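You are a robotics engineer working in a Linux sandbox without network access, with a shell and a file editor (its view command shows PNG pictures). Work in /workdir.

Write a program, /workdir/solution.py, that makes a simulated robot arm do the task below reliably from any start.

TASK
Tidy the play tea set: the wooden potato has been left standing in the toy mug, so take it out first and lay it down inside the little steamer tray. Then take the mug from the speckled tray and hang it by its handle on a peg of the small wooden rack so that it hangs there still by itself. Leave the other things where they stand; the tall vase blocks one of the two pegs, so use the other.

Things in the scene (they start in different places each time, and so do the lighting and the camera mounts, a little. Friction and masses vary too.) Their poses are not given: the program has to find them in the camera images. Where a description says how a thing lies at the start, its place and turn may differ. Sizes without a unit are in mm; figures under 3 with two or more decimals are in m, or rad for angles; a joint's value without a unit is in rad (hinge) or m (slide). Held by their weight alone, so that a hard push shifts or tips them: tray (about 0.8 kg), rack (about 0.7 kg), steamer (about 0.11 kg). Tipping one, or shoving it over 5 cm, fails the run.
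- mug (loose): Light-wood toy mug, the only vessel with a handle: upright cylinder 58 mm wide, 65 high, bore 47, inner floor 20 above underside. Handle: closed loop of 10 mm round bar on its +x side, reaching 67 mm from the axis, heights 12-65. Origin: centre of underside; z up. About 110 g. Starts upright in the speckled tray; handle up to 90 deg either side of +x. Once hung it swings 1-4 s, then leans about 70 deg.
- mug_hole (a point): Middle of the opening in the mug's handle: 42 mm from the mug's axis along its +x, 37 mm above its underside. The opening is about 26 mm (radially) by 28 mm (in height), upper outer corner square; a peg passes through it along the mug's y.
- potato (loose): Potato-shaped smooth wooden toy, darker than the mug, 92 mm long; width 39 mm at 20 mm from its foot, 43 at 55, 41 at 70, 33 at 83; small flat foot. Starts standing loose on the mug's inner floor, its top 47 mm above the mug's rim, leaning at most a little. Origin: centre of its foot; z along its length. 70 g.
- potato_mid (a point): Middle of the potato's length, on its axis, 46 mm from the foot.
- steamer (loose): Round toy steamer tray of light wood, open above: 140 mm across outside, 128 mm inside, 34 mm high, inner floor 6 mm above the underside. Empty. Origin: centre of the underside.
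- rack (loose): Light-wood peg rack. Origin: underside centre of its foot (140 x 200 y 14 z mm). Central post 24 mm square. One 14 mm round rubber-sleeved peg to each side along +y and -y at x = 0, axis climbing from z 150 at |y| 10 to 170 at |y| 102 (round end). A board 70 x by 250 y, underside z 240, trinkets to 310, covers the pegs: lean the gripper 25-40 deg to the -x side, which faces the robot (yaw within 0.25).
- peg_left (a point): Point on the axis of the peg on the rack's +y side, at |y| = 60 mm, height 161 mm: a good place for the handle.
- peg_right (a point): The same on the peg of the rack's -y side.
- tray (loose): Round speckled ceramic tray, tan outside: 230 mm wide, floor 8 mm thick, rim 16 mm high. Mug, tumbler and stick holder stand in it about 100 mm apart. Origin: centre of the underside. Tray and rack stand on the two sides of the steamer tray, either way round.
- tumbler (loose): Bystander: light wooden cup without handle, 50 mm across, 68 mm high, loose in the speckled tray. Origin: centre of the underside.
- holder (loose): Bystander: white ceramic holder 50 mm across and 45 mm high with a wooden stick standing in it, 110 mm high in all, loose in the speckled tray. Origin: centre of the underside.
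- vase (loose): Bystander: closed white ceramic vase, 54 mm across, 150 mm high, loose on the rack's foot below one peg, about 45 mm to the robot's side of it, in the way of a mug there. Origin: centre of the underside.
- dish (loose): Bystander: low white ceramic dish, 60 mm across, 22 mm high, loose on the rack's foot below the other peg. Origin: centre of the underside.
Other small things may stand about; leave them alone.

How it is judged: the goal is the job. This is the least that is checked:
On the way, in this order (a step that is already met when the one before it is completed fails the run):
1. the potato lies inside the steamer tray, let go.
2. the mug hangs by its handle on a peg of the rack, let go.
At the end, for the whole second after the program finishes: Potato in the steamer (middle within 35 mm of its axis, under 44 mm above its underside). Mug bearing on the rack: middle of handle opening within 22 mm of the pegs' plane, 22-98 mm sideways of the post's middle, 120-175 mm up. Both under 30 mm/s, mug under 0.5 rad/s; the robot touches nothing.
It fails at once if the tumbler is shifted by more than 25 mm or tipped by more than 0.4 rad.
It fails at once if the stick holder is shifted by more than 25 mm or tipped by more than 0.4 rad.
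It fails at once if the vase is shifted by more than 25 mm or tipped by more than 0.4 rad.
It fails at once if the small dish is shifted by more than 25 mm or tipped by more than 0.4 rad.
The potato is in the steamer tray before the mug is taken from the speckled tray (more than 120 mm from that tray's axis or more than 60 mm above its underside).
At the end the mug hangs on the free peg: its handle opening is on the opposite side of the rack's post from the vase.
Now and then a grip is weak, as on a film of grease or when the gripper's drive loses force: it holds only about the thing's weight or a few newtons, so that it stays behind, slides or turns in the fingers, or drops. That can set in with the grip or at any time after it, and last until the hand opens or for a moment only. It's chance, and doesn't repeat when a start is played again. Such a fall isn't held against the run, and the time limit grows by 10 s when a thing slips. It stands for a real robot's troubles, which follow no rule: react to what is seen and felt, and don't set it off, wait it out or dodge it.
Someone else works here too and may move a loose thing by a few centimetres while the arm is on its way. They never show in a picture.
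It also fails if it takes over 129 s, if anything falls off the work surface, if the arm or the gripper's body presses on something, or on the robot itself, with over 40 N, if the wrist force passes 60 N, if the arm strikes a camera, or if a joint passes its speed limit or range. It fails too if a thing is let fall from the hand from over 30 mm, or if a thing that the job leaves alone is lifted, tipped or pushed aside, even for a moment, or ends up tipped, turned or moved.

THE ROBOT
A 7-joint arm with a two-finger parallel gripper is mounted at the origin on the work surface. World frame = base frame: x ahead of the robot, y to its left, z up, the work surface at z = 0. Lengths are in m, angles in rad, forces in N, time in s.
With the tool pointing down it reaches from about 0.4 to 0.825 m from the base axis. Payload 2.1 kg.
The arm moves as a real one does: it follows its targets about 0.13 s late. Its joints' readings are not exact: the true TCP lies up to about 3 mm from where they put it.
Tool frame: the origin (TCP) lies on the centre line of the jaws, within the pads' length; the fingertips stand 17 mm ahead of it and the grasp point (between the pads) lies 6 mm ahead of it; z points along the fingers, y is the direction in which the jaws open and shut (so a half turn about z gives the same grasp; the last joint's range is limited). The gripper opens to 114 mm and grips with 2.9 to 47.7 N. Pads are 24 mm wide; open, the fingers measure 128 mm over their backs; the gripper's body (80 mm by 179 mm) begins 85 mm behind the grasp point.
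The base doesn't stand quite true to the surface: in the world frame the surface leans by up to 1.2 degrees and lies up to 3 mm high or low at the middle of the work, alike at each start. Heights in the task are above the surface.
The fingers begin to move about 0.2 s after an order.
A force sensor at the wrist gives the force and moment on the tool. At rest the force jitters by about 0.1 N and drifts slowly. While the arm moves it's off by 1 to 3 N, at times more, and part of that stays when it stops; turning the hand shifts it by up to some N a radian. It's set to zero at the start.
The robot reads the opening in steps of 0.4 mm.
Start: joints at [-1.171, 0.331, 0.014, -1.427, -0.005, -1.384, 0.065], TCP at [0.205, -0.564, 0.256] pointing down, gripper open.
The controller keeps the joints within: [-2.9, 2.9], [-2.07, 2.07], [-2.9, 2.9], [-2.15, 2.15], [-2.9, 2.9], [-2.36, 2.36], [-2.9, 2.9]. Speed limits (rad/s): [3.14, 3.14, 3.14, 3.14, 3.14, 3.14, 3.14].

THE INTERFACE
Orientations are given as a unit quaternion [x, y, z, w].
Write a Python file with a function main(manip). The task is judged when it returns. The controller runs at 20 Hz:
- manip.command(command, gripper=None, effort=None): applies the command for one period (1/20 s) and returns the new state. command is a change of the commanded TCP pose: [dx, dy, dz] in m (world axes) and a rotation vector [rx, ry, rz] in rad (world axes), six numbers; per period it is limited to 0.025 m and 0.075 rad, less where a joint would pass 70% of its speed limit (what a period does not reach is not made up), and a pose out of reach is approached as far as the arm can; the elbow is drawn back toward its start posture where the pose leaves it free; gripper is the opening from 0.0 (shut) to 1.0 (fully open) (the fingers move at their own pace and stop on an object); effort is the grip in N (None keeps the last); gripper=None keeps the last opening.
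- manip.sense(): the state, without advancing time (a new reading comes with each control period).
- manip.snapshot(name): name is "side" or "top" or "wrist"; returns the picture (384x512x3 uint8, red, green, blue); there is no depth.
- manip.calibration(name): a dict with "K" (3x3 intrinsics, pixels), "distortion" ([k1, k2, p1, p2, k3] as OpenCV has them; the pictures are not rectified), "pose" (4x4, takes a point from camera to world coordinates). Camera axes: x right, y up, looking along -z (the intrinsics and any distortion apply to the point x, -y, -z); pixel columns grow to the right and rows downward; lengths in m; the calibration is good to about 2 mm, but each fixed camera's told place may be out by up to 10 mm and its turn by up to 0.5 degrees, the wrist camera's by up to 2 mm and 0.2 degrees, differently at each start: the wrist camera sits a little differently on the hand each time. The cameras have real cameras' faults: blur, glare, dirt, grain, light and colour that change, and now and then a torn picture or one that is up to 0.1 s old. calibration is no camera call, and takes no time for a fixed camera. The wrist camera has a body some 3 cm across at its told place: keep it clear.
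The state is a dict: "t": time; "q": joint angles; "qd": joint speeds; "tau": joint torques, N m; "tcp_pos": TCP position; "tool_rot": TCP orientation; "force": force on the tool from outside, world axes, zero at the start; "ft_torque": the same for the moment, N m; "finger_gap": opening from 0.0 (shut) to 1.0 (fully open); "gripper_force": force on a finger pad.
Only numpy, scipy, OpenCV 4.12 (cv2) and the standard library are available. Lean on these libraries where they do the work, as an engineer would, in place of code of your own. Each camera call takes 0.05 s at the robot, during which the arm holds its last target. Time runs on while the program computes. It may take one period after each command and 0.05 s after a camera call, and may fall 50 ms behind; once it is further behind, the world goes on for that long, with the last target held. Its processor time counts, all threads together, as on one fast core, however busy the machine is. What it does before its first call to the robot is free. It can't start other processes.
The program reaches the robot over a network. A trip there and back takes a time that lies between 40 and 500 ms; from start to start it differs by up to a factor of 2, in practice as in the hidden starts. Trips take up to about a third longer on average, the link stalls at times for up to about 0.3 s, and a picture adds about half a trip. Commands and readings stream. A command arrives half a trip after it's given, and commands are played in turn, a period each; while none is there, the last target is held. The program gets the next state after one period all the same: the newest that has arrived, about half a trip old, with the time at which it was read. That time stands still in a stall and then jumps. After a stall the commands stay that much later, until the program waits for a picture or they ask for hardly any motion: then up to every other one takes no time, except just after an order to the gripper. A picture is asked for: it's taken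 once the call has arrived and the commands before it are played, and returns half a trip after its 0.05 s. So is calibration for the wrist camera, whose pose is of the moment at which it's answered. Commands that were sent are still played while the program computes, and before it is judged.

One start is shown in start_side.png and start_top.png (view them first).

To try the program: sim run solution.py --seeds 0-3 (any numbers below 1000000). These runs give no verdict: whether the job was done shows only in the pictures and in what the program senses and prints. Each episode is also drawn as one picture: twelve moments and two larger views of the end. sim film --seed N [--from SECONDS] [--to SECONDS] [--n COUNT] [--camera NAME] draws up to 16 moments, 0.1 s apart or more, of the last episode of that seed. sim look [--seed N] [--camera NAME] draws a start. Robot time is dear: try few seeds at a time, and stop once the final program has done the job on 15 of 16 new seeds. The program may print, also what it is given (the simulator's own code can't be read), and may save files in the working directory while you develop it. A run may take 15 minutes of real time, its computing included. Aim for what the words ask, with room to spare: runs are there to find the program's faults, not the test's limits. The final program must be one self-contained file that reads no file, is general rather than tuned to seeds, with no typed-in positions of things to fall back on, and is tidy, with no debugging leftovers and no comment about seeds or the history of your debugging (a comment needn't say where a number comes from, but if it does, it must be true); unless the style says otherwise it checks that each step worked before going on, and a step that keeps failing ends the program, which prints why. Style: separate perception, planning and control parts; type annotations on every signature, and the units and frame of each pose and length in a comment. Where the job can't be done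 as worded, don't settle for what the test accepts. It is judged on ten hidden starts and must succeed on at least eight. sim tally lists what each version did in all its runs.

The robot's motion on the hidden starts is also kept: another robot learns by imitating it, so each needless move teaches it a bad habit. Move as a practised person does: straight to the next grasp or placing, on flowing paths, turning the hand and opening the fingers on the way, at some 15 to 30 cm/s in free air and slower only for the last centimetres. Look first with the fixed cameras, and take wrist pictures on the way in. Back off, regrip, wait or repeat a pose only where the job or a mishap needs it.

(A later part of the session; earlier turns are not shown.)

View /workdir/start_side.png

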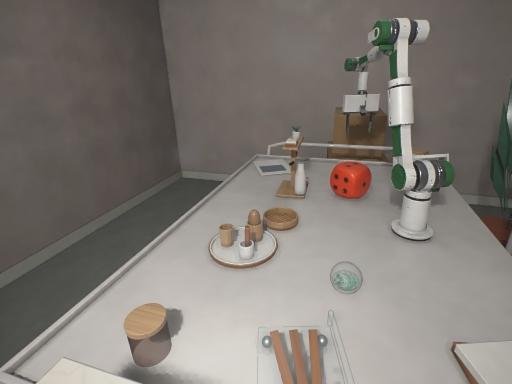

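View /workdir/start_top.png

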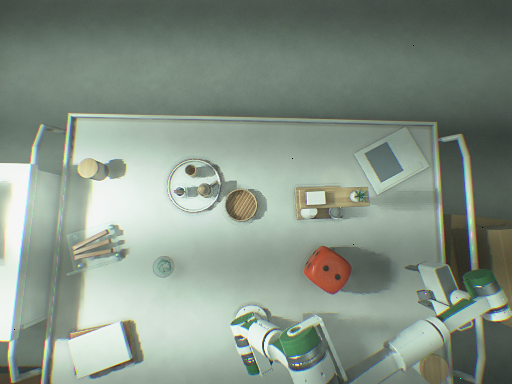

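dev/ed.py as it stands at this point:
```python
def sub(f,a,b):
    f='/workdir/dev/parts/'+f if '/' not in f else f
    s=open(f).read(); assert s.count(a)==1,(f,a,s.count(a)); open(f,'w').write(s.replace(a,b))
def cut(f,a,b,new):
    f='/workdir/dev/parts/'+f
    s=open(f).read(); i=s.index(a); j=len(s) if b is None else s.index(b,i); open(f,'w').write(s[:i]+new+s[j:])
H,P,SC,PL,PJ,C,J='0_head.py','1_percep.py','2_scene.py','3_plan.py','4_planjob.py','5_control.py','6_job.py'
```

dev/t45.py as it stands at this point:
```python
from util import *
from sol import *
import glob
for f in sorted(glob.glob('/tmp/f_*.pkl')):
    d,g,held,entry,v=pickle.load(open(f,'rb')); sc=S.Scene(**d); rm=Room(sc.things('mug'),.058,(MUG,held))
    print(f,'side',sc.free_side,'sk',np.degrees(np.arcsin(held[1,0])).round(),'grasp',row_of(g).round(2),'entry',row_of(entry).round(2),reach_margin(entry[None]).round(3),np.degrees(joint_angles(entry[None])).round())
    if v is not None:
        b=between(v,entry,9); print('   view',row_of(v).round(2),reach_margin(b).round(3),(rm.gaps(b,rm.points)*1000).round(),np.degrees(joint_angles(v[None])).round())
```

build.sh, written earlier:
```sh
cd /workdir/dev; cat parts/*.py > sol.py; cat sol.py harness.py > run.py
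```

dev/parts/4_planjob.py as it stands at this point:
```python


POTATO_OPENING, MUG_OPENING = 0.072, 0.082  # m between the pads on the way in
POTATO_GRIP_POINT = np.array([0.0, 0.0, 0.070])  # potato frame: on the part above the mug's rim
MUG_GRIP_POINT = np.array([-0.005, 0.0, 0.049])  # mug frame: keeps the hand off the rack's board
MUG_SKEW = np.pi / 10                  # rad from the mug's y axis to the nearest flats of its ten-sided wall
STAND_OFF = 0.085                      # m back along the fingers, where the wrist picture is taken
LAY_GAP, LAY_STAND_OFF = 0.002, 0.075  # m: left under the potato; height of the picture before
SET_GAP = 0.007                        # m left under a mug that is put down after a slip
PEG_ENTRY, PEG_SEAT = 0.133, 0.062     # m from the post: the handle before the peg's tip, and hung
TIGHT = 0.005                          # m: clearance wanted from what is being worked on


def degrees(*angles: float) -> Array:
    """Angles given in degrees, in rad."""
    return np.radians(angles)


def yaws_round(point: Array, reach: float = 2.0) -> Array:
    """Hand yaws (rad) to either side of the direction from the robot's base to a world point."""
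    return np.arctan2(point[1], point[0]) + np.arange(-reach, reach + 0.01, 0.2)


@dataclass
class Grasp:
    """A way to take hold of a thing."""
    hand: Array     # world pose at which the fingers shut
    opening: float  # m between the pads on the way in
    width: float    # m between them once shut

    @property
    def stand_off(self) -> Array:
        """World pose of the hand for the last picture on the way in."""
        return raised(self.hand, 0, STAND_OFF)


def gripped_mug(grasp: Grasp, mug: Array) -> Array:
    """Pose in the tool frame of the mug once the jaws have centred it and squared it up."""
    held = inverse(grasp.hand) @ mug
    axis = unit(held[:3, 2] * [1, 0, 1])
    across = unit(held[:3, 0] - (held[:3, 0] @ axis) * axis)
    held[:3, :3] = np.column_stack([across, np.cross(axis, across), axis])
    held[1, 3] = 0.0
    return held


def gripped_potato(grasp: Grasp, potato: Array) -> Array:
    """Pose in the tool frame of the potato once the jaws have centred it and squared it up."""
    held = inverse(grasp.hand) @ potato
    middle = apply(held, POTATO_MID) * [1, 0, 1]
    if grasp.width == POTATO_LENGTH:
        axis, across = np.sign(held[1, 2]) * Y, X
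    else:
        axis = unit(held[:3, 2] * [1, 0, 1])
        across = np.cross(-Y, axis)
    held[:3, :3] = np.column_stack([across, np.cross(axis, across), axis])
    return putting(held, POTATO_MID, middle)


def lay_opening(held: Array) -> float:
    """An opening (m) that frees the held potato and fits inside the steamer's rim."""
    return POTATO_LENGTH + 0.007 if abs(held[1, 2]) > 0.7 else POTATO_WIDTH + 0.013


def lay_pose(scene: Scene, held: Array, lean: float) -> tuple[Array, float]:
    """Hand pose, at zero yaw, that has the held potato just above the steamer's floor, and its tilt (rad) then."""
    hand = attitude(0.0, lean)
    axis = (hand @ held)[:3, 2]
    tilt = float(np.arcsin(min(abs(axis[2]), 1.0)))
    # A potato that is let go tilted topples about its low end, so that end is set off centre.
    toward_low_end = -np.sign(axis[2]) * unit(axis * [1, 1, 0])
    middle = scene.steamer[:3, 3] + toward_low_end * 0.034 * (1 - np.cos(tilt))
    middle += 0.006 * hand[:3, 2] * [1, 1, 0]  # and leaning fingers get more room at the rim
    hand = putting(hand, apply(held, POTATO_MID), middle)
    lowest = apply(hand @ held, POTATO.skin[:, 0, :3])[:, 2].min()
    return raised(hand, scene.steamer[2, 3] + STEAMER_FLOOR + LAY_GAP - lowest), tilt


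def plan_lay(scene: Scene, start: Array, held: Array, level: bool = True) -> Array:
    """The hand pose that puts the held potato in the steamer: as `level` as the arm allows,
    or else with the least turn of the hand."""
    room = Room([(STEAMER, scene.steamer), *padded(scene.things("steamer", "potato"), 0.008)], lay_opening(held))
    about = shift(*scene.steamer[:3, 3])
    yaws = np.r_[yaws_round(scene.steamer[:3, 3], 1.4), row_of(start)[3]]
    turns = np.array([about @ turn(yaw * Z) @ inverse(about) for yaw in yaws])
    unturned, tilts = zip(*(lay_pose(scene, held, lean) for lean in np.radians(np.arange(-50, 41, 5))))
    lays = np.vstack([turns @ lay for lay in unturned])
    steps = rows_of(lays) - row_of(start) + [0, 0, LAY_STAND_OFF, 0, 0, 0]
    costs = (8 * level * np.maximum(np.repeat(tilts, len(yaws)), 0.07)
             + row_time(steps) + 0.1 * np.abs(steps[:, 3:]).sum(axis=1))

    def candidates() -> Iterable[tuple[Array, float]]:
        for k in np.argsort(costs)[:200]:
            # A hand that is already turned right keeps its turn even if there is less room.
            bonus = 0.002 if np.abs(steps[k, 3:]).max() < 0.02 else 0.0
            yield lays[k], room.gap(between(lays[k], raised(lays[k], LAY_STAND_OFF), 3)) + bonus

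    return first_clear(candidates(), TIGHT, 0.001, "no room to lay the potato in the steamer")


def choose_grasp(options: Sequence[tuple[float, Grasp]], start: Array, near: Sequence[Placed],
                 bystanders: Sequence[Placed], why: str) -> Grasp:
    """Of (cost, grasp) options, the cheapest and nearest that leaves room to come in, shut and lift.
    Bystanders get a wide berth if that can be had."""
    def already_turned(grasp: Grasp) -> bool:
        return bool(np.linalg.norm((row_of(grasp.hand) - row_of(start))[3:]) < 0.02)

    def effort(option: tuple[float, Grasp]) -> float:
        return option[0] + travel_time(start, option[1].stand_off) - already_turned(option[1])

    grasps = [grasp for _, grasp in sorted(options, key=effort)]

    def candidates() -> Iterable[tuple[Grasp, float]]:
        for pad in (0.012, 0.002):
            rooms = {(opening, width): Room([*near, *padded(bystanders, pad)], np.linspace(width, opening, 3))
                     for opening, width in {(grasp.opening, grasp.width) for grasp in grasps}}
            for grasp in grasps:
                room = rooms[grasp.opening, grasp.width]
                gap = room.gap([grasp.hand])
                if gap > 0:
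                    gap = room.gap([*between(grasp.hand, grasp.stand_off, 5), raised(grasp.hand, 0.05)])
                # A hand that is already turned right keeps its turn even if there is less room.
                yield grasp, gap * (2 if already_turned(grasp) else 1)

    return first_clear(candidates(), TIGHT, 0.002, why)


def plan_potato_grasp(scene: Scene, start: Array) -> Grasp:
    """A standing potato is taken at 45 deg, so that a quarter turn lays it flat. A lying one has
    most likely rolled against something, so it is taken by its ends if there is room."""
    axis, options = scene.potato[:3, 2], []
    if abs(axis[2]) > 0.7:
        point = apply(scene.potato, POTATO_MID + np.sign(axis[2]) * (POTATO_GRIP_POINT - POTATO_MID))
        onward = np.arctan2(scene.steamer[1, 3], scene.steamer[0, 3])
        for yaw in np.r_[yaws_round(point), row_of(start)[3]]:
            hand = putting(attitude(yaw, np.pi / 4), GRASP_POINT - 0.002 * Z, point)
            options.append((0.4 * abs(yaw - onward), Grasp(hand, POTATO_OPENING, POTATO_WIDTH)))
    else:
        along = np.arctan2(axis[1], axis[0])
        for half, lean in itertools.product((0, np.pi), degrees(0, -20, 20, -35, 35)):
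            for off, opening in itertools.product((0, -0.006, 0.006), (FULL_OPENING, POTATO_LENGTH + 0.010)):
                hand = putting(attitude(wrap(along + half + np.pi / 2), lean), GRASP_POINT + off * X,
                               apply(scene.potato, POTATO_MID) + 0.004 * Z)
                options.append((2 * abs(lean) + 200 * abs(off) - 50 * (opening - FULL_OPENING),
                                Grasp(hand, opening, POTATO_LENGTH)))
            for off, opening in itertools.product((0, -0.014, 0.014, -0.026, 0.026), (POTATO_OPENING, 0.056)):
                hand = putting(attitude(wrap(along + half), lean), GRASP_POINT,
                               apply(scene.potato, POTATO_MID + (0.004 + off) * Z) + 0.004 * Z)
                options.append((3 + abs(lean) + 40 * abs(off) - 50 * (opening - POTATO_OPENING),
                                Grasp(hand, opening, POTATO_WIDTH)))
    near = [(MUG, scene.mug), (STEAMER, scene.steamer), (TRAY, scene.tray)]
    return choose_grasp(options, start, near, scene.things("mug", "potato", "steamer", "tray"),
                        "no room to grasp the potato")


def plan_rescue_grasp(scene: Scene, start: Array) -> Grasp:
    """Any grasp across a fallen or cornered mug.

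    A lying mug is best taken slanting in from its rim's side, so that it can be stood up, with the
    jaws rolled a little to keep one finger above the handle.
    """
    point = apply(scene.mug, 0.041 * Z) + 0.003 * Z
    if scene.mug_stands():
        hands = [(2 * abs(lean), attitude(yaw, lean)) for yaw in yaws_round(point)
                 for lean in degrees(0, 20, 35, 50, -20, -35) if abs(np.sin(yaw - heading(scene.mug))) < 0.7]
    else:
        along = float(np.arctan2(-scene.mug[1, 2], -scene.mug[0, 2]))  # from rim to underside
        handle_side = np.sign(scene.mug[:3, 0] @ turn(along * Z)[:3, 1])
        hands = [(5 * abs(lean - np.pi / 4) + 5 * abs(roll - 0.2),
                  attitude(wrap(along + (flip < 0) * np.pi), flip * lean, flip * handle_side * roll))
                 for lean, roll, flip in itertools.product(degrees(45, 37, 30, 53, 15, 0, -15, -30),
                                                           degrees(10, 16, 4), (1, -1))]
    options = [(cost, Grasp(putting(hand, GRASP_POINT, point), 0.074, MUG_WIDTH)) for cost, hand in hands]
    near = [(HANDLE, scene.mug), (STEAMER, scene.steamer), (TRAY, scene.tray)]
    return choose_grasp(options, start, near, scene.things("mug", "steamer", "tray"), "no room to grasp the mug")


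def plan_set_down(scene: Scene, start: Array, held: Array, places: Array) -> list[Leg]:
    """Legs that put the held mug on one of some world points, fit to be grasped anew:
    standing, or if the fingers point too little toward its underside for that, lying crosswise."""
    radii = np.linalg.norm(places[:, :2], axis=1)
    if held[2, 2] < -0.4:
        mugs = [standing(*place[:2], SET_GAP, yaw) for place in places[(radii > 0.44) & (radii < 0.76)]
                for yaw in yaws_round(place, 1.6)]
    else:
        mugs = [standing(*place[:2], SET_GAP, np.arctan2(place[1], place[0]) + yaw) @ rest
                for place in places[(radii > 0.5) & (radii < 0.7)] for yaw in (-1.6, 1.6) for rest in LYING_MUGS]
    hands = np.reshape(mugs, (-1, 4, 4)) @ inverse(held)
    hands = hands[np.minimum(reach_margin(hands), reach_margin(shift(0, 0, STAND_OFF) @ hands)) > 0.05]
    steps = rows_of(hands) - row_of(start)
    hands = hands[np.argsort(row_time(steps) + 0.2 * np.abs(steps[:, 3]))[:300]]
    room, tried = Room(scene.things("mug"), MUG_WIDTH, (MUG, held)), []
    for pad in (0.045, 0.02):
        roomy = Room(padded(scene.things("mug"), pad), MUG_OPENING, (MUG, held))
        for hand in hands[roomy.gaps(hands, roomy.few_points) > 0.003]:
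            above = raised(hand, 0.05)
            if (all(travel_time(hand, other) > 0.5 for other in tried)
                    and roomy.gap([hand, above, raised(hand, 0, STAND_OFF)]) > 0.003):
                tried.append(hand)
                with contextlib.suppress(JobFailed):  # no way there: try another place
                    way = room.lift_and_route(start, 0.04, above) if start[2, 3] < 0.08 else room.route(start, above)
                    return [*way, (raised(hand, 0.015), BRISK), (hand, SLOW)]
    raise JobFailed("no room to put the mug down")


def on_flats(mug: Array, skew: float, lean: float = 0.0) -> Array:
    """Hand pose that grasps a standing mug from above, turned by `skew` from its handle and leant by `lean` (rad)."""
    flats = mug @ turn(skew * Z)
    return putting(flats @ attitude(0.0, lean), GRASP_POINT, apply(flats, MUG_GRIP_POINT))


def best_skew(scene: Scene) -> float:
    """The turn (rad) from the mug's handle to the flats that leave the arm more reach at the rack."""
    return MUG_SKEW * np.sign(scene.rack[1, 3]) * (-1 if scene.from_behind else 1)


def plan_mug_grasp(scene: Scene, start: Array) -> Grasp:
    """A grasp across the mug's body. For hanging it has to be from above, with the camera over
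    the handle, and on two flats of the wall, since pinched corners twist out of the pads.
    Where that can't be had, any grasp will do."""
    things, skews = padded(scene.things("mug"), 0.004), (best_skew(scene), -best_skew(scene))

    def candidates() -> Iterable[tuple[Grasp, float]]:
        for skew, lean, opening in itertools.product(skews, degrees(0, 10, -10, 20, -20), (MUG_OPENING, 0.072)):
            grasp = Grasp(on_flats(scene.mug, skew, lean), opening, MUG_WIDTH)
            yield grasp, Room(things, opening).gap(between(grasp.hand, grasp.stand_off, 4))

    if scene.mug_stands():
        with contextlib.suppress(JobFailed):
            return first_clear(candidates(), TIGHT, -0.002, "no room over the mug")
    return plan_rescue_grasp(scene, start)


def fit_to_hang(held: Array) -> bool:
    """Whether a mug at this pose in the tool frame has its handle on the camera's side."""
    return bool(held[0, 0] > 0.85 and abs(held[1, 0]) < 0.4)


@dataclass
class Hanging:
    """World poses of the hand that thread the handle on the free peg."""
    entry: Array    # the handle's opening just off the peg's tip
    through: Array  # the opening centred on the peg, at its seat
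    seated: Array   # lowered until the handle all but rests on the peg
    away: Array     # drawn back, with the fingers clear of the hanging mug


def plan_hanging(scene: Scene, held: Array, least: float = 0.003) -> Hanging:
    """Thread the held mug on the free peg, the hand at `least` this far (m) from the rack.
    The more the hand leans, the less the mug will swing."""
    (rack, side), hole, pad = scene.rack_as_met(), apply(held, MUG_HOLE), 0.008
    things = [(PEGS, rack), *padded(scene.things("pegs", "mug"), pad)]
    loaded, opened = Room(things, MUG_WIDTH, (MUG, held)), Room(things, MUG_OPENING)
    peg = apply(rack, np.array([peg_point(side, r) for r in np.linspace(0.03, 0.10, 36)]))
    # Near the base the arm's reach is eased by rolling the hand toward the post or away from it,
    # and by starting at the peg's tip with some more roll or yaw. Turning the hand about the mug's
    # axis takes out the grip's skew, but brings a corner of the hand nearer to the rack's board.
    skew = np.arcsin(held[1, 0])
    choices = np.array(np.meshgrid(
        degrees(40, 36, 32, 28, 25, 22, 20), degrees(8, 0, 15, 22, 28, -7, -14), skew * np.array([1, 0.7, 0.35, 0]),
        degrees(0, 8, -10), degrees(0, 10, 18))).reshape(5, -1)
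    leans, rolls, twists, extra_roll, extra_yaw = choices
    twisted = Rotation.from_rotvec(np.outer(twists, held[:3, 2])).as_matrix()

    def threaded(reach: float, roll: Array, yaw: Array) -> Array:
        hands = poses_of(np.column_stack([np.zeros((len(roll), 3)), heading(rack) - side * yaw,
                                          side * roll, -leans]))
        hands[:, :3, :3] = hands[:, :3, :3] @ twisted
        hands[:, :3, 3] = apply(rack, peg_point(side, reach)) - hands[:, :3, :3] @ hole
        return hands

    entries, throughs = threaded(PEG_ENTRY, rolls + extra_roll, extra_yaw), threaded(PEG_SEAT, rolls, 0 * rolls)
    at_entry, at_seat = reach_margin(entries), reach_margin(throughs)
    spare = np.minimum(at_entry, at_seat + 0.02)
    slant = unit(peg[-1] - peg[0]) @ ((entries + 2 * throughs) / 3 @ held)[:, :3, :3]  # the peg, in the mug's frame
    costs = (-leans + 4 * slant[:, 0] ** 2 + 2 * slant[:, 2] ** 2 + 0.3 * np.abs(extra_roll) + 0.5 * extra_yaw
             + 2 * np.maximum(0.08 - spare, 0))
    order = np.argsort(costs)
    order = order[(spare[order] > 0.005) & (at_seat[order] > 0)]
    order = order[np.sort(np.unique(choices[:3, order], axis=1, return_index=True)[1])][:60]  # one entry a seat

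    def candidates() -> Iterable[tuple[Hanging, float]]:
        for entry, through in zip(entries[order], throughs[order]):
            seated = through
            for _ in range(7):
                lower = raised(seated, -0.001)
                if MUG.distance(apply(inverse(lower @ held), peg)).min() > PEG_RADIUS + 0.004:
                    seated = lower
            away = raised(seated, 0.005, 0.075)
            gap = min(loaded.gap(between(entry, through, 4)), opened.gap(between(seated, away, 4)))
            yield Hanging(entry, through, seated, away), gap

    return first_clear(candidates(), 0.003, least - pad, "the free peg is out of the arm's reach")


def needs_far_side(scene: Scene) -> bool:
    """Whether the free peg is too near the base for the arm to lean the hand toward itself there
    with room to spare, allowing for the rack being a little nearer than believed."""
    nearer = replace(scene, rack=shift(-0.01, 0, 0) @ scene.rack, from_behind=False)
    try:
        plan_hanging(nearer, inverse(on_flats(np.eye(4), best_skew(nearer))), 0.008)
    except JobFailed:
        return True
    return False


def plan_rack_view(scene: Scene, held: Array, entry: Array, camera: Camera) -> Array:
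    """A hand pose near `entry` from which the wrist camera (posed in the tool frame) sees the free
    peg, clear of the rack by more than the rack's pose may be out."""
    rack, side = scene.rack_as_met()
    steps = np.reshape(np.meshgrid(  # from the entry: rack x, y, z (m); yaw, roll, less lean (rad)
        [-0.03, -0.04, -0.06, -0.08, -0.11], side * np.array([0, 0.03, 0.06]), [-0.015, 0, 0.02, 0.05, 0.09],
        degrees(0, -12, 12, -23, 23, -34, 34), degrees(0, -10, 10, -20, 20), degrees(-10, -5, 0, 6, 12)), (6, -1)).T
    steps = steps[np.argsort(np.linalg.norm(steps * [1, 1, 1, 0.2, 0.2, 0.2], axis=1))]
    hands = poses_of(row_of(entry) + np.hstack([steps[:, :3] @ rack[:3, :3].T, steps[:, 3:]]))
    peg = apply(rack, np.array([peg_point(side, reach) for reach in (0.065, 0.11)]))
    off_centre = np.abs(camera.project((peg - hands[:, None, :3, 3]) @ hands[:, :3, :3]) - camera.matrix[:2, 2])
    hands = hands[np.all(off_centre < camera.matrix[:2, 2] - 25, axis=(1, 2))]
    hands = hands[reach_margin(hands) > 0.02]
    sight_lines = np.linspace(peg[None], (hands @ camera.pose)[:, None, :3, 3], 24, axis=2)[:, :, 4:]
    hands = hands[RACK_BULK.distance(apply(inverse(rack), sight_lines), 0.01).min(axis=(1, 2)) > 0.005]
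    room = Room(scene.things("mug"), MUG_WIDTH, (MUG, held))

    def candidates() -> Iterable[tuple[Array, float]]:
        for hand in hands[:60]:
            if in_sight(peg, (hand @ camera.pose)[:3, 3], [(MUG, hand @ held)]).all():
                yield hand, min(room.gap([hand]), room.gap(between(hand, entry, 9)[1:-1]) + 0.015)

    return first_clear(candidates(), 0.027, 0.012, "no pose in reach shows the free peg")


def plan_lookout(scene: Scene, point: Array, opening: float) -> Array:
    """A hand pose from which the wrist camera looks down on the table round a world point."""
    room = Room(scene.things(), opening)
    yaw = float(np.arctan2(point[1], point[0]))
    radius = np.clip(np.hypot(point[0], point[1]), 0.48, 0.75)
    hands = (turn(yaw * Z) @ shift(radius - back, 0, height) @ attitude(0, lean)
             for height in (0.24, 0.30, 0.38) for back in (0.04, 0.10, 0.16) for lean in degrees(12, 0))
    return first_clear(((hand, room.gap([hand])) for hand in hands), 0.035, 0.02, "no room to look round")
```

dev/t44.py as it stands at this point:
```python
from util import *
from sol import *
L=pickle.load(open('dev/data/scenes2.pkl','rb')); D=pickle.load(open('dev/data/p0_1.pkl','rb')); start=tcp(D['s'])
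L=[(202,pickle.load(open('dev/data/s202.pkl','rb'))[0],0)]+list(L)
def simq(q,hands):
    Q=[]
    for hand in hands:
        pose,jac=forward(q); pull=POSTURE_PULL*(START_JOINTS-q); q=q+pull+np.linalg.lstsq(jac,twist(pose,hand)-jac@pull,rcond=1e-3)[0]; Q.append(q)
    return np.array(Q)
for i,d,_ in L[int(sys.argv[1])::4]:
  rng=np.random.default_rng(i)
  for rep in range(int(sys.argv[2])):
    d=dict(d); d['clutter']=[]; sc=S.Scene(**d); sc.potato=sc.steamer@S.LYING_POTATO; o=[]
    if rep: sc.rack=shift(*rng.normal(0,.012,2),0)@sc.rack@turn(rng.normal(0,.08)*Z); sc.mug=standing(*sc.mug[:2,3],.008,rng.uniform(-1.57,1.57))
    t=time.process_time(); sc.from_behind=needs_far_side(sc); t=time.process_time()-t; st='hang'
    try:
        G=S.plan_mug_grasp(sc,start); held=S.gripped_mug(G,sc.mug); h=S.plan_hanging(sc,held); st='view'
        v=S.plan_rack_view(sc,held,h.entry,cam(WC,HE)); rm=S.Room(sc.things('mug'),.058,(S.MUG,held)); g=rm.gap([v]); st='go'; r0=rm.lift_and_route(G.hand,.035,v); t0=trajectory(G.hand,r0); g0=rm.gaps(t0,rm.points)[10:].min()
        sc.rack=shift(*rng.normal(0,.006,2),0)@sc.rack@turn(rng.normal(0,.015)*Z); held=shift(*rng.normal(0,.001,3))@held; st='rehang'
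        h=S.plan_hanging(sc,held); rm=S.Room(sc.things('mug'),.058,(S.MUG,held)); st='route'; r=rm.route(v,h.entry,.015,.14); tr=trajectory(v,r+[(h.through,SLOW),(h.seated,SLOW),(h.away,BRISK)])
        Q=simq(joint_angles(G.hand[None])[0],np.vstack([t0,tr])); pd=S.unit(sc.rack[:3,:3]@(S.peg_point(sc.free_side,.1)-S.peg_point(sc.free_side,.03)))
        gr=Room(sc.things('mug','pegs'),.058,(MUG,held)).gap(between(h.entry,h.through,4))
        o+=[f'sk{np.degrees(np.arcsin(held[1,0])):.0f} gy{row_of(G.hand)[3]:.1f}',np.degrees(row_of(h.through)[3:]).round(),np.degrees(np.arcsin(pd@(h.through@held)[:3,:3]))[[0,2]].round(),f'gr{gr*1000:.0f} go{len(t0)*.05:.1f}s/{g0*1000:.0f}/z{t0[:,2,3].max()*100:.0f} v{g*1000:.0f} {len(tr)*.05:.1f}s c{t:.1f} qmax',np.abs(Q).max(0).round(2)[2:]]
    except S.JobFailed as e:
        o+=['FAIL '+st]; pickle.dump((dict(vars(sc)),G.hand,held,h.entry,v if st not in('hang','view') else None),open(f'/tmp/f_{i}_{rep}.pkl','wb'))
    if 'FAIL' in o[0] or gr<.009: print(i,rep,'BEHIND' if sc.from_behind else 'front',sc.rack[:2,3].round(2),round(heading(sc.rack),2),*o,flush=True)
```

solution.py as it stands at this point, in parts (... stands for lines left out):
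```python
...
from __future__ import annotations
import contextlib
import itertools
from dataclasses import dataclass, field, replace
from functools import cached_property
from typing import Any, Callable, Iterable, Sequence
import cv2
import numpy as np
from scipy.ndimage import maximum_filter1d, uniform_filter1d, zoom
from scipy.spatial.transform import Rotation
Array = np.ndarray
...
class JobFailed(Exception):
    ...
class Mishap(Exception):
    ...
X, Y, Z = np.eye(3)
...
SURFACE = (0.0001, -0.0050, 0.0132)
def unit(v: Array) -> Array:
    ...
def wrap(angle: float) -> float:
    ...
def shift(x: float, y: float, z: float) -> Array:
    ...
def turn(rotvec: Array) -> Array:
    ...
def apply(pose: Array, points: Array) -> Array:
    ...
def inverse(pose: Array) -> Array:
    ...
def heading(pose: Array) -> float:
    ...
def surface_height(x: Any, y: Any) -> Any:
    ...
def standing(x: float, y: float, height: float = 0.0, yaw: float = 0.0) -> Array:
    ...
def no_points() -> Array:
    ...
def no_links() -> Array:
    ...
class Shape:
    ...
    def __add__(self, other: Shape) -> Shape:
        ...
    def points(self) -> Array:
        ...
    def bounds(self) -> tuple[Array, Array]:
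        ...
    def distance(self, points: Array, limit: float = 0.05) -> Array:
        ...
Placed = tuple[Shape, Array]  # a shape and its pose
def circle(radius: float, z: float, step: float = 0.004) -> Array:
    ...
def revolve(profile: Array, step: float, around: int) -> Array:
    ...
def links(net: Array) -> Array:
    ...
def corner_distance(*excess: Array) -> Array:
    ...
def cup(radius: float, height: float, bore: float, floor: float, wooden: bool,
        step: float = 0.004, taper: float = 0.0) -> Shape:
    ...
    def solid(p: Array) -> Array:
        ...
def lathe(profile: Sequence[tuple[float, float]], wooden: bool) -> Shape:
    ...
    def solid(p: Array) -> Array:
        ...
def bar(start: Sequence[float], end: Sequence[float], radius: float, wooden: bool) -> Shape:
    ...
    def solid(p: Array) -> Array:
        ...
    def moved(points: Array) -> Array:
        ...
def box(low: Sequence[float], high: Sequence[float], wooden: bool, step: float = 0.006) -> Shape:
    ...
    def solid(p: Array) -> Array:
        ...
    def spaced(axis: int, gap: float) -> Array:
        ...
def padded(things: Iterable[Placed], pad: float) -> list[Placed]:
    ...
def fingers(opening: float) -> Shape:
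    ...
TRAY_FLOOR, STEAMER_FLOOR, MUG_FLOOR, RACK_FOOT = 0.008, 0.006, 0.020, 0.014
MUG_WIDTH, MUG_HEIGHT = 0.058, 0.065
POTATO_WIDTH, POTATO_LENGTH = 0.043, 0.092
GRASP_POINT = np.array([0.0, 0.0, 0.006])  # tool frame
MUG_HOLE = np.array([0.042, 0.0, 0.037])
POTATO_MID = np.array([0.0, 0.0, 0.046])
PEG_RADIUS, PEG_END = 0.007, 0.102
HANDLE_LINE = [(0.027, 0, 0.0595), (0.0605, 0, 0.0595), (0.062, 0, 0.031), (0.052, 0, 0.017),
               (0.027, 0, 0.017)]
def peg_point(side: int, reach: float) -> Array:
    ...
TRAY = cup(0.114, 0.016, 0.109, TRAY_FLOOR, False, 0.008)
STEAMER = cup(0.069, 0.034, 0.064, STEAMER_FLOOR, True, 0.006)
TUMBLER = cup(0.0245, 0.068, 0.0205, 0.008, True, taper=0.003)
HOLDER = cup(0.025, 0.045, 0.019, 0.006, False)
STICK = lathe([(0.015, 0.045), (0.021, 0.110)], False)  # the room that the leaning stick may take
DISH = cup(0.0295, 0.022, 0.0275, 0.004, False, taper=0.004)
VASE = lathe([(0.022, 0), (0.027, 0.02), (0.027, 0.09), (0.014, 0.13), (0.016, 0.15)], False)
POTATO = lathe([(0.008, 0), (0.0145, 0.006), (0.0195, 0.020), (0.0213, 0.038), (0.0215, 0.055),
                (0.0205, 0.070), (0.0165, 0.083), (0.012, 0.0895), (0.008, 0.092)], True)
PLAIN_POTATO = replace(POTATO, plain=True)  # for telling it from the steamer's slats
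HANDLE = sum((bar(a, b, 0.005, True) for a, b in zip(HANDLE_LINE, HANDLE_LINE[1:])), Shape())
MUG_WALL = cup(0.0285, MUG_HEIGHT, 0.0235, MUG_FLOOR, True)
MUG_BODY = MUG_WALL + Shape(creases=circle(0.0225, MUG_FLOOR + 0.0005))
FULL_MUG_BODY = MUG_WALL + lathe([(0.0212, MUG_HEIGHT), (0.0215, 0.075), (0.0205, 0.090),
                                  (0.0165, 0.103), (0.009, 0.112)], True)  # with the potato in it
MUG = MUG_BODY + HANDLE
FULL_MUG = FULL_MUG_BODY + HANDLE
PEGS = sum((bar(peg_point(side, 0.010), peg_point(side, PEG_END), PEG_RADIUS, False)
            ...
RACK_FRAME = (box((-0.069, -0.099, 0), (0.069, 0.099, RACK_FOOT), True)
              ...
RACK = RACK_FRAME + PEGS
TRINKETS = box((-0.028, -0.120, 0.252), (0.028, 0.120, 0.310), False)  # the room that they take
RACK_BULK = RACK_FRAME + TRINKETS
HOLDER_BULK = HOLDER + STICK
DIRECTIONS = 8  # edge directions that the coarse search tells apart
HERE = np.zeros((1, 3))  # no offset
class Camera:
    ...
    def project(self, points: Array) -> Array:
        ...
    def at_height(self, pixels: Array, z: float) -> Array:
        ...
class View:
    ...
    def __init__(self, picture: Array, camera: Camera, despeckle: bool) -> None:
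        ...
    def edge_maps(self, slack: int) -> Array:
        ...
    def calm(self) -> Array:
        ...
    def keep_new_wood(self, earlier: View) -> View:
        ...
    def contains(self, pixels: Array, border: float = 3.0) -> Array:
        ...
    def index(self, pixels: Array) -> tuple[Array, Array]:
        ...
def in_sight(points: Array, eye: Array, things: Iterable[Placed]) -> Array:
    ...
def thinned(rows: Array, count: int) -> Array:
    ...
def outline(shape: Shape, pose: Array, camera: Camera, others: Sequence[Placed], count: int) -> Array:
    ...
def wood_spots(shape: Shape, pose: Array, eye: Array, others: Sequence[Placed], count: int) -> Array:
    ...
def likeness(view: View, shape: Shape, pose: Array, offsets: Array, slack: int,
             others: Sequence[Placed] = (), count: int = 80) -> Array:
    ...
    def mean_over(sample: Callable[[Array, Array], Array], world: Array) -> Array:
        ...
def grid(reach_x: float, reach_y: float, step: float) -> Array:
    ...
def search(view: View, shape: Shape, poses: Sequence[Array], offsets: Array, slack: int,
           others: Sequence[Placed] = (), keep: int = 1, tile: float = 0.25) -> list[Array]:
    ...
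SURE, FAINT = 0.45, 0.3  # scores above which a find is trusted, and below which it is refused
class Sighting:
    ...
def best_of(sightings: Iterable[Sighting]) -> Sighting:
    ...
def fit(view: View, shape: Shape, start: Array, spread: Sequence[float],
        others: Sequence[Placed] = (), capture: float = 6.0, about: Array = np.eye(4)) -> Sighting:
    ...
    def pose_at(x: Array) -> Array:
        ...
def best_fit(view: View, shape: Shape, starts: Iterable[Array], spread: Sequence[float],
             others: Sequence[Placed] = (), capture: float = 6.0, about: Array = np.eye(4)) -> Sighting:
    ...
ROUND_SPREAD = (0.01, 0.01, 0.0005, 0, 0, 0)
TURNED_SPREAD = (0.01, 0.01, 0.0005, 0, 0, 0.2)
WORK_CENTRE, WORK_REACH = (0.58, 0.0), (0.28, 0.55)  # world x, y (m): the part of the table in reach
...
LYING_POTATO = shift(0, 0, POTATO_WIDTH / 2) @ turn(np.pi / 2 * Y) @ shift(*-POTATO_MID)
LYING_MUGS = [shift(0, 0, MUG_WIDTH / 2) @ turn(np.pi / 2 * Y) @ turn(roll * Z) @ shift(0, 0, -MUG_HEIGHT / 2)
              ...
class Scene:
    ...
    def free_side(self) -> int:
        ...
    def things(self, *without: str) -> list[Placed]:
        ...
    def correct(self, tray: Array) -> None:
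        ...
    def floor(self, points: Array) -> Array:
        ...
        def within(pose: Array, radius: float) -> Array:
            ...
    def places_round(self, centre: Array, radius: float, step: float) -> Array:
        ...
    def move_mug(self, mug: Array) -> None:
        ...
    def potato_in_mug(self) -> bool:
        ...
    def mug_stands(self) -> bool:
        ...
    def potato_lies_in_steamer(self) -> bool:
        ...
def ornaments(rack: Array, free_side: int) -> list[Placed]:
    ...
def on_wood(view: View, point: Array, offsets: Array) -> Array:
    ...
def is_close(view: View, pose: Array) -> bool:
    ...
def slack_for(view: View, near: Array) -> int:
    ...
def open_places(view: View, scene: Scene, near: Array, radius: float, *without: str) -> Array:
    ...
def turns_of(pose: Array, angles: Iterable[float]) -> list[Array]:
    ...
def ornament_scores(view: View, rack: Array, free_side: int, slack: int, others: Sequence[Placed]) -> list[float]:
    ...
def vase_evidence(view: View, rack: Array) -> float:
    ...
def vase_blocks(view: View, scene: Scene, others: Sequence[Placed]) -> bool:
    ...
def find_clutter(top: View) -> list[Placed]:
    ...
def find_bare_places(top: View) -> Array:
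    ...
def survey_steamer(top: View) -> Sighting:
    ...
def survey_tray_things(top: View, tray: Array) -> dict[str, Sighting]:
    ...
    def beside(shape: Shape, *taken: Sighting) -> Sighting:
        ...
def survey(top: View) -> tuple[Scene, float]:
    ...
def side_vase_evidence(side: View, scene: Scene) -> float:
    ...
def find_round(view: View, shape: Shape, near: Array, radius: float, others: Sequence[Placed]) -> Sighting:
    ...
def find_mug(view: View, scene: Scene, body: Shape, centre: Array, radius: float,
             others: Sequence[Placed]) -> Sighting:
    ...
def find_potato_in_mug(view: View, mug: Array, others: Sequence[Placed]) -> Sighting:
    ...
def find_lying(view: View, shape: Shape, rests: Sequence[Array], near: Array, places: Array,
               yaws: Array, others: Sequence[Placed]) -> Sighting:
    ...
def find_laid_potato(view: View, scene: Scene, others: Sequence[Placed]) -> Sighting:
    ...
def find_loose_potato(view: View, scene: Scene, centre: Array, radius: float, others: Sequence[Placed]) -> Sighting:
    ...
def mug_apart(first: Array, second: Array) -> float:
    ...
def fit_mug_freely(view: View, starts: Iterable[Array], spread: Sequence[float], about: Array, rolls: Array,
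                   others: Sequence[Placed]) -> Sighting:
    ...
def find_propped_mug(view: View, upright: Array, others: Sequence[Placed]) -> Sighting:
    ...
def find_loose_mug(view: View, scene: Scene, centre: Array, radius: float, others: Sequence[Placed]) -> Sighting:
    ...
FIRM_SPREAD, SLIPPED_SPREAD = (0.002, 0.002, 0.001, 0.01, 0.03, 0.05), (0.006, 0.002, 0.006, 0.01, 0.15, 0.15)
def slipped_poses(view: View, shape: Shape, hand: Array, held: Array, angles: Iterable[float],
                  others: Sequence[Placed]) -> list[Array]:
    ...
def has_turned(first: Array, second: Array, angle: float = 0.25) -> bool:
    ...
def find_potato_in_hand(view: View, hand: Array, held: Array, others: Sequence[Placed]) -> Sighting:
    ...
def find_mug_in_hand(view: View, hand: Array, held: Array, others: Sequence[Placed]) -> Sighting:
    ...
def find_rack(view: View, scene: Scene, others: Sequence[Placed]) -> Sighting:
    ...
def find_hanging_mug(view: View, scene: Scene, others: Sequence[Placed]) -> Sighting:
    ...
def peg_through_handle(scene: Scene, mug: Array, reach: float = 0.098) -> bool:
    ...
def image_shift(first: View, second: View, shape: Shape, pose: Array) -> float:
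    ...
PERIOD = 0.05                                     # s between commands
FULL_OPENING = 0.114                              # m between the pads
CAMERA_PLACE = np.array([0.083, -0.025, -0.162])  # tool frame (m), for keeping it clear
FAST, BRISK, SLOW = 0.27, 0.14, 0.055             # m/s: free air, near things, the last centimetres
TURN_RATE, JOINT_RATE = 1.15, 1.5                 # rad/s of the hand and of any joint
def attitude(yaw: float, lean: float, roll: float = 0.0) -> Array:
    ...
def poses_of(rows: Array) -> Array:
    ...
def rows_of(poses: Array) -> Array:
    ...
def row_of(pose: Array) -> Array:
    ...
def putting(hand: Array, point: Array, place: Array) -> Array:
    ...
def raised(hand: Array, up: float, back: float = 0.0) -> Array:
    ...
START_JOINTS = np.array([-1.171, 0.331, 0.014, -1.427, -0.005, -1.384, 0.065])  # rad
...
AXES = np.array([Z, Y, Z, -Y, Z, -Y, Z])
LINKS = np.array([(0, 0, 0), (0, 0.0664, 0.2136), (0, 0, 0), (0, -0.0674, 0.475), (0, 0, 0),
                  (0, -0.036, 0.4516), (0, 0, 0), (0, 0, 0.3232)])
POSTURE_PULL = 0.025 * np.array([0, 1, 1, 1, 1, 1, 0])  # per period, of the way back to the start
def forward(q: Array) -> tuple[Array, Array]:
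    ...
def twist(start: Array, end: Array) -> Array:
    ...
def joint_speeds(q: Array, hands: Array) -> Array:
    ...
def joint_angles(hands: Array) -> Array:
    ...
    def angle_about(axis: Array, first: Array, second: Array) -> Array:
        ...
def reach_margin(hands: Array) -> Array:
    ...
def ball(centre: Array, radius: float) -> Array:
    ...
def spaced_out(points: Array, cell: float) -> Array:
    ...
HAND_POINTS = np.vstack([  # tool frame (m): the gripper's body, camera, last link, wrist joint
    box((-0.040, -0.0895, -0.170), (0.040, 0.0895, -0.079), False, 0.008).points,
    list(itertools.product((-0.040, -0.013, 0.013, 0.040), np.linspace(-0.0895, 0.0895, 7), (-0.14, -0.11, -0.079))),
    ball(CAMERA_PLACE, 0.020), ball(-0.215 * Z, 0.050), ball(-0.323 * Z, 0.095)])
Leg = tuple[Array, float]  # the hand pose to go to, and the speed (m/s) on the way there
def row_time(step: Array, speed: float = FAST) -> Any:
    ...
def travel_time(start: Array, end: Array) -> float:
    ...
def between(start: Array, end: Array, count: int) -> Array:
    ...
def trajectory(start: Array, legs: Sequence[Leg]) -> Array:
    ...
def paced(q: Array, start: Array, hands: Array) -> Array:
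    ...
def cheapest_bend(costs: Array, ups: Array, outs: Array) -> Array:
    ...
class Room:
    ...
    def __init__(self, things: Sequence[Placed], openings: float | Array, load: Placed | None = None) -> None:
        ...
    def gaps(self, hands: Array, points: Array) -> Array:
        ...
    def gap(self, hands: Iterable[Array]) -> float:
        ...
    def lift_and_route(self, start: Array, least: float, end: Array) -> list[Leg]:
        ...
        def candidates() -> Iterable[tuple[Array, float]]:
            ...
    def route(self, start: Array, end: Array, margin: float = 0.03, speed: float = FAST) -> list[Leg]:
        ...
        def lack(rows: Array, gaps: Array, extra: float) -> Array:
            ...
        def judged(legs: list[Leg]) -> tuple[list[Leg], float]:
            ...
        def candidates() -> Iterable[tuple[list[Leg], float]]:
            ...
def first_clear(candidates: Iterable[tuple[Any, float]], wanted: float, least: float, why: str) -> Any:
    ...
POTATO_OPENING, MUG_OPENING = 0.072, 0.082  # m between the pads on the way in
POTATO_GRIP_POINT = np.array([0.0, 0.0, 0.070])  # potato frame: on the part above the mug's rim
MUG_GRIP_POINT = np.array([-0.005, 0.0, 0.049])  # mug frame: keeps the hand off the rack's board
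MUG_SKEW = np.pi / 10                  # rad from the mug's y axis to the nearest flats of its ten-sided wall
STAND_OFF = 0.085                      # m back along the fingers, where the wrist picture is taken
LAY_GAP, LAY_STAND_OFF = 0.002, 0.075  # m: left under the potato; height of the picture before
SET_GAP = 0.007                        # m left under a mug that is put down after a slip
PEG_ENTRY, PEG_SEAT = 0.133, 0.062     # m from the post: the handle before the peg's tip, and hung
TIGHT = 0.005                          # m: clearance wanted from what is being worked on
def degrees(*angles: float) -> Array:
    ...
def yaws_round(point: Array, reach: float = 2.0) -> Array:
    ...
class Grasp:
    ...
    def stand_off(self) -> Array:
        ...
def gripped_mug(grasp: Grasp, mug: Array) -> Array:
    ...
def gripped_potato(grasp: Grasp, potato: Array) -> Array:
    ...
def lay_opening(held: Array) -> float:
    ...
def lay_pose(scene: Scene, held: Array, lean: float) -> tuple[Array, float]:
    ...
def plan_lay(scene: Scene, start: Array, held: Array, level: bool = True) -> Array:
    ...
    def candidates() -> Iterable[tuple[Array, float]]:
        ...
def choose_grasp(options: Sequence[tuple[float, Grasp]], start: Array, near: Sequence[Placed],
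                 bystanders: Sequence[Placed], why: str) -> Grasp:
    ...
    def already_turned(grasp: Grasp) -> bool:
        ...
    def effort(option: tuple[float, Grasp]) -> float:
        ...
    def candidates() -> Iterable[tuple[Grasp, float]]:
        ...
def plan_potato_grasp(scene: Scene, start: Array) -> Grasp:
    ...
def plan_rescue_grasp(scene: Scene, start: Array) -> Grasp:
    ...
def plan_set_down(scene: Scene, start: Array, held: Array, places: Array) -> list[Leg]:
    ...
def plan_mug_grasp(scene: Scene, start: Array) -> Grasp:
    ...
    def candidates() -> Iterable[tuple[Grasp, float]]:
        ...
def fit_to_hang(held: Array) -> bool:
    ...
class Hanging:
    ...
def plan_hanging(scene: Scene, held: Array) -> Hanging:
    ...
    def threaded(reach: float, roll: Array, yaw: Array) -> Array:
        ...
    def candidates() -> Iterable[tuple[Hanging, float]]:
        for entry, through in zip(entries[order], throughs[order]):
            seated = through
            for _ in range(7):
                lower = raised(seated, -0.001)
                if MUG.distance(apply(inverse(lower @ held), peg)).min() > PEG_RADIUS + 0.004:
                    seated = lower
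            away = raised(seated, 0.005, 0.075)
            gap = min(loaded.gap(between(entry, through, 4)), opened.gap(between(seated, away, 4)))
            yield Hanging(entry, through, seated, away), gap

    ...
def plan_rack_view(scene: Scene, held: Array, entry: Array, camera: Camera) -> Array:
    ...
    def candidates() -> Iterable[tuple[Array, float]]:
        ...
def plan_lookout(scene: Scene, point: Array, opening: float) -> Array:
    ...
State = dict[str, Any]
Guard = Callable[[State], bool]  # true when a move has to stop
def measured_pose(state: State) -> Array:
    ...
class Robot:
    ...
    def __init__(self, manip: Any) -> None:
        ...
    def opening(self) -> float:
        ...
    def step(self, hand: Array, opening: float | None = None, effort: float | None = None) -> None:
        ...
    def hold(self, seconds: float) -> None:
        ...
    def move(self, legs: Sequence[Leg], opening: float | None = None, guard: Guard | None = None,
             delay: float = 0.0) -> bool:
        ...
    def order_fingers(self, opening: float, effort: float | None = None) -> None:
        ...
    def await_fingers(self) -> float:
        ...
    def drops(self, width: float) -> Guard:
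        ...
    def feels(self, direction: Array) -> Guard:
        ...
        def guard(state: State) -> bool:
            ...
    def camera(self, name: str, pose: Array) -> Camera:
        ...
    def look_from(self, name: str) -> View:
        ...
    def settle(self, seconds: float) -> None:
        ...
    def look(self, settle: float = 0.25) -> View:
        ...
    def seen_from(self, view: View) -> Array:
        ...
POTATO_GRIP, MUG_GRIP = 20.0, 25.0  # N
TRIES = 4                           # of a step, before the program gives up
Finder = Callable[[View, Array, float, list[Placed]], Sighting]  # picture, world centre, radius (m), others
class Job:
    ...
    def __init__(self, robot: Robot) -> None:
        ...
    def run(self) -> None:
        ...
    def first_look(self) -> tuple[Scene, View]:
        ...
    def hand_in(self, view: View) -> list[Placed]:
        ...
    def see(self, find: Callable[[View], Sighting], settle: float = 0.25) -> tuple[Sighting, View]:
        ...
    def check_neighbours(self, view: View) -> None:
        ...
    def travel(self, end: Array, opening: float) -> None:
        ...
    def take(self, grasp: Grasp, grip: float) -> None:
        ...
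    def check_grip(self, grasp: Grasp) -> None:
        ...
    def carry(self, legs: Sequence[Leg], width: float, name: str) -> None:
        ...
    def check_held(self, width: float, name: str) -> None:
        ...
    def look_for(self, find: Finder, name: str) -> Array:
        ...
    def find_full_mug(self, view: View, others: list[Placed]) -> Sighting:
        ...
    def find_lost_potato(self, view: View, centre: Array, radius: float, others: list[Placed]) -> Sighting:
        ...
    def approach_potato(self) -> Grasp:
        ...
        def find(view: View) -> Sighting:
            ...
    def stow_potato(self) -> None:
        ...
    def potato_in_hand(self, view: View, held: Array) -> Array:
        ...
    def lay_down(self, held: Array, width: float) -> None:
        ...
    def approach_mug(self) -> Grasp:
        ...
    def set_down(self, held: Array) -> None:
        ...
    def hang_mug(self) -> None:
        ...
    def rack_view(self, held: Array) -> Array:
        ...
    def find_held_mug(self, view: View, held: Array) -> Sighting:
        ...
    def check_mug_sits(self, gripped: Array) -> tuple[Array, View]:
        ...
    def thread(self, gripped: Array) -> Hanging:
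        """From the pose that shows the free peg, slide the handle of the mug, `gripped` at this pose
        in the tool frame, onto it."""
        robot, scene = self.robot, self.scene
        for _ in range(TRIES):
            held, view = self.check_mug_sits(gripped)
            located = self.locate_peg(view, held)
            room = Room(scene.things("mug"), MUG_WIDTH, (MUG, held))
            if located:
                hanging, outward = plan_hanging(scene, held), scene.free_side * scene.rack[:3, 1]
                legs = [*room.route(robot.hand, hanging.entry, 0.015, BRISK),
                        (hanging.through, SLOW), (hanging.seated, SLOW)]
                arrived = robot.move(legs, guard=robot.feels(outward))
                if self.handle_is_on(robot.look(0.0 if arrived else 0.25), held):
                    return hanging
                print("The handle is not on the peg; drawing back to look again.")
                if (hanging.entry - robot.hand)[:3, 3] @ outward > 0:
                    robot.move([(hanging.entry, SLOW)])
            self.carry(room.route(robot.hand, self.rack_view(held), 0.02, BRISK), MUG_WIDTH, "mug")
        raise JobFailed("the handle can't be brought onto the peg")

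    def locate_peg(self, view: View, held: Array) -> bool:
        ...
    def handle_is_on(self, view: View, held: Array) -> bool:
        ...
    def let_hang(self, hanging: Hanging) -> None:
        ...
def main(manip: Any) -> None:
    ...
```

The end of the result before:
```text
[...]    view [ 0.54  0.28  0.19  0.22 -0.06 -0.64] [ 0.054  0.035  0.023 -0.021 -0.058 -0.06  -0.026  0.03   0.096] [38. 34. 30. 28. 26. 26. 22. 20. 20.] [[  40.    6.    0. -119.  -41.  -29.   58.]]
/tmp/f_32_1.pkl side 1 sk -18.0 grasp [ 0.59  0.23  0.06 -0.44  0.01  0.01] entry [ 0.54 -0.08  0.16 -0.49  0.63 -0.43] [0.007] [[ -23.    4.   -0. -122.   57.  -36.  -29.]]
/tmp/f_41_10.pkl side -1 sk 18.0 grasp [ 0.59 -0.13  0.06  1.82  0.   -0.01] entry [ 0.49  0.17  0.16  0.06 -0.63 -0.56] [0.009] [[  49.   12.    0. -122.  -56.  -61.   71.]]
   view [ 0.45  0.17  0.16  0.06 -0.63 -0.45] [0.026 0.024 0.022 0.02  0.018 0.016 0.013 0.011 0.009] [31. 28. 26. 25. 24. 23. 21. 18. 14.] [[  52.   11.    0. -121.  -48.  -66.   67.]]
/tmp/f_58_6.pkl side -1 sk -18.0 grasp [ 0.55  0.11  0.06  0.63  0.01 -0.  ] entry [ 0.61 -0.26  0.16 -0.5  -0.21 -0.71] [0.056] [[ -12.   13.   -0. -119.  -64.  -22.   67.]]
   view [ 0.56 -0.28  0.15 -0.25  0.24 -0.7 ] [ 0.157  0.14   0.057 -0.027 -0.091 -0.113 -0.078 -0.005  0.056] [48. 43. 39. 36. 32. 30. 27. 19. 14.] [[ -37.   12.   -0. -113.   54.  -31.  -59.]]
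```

```bash
cd /workdir/dev; python3 - <<'E'
from ed import *
sub(PJ,"shift(-0.01, 0, 0) @ scene.rack","shift(-0.02, 0, 0) @ scene.rack")
sub(PJ,'''def plan_hanging(scene: Scene, held: Array, least: float = 0.003) -> Hanging:
    """Thread the held mug on the free peg, the hand at `least` this far (m) from the rack.
    The more the hand leans, the less the mug will swing."""''','''def plan_hanging(scene: Scene, held: Array, start: Array | None = None, least: float = 0.003) -> Hanging:
    """Thread the held mug on the free peg, the hand at `least` this far (m) from the rack, and if
    possible on a straight way from `start`. The more the hand leans, the less the mug will swing."""''')
sub(PJ,"""            yield Hanging(entry, through, seated, away), gap
""","""            detour = start is not None and reach_margin(between(start, entry, 9)).min() < 0
            yield Hanging(entry, through, seated, away), min(gap, 0.0) if detour else gap
""")
sub(PJ,"best_skew(nearer))), 0.008)","best_skew(nearer))), least=0.008)")
sub(J,"plan_hanging(scene, held), scene.free_side","plan_hanging(scene, held, robot.hand), scene.free_side")
sub('/workdir/dev/t44.py',"h=S.plan_hanging(sc,held); rm","h=S.plan_hanging(sc,held,v); rm")
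sub('/workdir/dev/t44.py',"    if 'FAIL' in o[0]","    if sc.from_behind: print('B',i,rep)\n    if 'FAIL' in o[0]")
E
sh build.sh; cd ..; rm /tmp/f_*; for k in 0 1 2 3; do python3 dev/t44.py $k 12 > /tmp/o$k.txt 2>&1 & done; wait; cat /tmp/o?.txt | grep -v '^B'| sort -n; cat /tmp/o?.txt | grep  '^B' | awk '{print $2}' | sort -n | uniq -c | paste -s;  cat /tmp/o?.txt | grep  '^B.* 0$' | paste -s; python3 dev/t45.py
```

```text
8 8 BEHIND [0.59 0.23] 0.1 sk-18 gy1.2 [174.  14. -26.] [7. 3.] gr7 go2.4s/25/z16 v40 2.7s c0.3 qmax [0.39 1.5  0.39 2.19 2.62]
17 11 front [0.57 0.22] -0.02 sk18 gy-0.8 [  5. -18. -26.] [10. -3.] gr9 go2.2s/28/z23 v31 2.7s c0.5 qmax [0.23 2.14 0.9  1.23 1.16]
17 9 front [0.58 0.22] 0.0 sk18 gy0.2 [  6. -25. -26.] [ 7. -9.] gr8 go2.2s/19/z20 v27 2.8s c0.5 qmax [0.18 2.14 0.99 1.15 1.25]
18 8 front [ 0.55 -0.23] -0.27 FAIL view
20 2 front [ 0.57 -0.18] -0.01 FAIL go
32 1 front [ 0.56 -0.22] -0.26 FAIL view
41 10 front [0.53 0.31] 0.06 FAIL go
56 9 BEHIND [0.6  0.19] 0.06 sk-18 gy-1.1 [172.  14. -26.] [7. 3.] gr8 go4.5s/31/z20 v35 2.8s c0.3 qmax [0.6  1.63 0.38 2.2  2.63]
202 4 BEHIND [0.5  0.11] 0.32 FAIL go
     12 8	      3 17	      1 20	      4 41	      2 56	     12 57	     12 202
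B 202 0	B 57 0	B 8 0
/tmp/f_18_8.pkl side 1 sk -18.0 grasp [ 0.51  0.17  0.06 -1.66 -0.01  0.01] entry [ 0.54 -0.09  0.16 -0.5   0.63 -0.43] [0.007] [[ -25.    4.   -0. -122.   57.  -38.  -30.]]
/tmp/f_202_4.pkl side -1 sk -18.0 grasp [ 0.42 -0.29  0.06 -0.15  0.01  0.01] entry [ 0.58  0.    0.16 -2.94  0.68 -0.49] [0.049] [[  19.   41.    0.  -75.  -30. -100. -158.]]
   view [ 0.61  0.01  0.16 -2.73  0.86 -0.57] [0.055 0.052 0.049 0.048 0.047 0.046 0.047 0.047 0.049] [30. 28. 27. 25. 24. 23. 22. 19. 16.] [[  23.   46.    0.  -75.  -40. -101. -157.]]
/tmp/f_20_2.pkl side 1 sk -18.0 grasp [ 0.48  0.33  0.07 -1.6  -0.01  0.01] entry [ 0.52 -0.05  0.16 -0.22  0.49 -0.47] [0.021] [[ -20.    2.   -0. -121.   47.  -40.  -33.]]
   view [ 0.49 -0.05  0.16 -0.01  0.84 -0.56] [0.027 0.021 0.017 0.014 0.013 0.013 0.015 0.017 0.021] [30. 28. 27. 26. 25. 25. 23. 20. 17.] [[ -36.   12.   -0. -121.   66.  -65.  -61.]]
/tmp/f_32_1.pkl side 1 sk -18.0 grasp [ 0.59  0.23  0.06 -0.44  0.01  0.01] entry [ 0.54 -0.08  0.16 -0.49  0.63 -0.43] [0.007] [[ -23.    4.   -0. -122.   57.  -36.  -29.]]
/tmp/f_41_10.pkl side -1 sk 18.0 grasp [ 0.59 -0.13  0.06  1.82  0.   -0.01] entry [ 0.49  0.17  0.16  0.06 -0.63 -0.56] [0.009] [[  49.   12.    0. -122.  -56.  -61.   71.]]
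   view [ 0.45  0.17  0.16  0.06 -0.63 -0.45] [0.026 0.024 0.022 0.02  0.018 0.016 0.013 0.011 0.009] [31. 28. 26. 25. 24. 23. 21. 18. 14.] [[  52.   11.    0. -121.  -48.  -66.   67.]]
```

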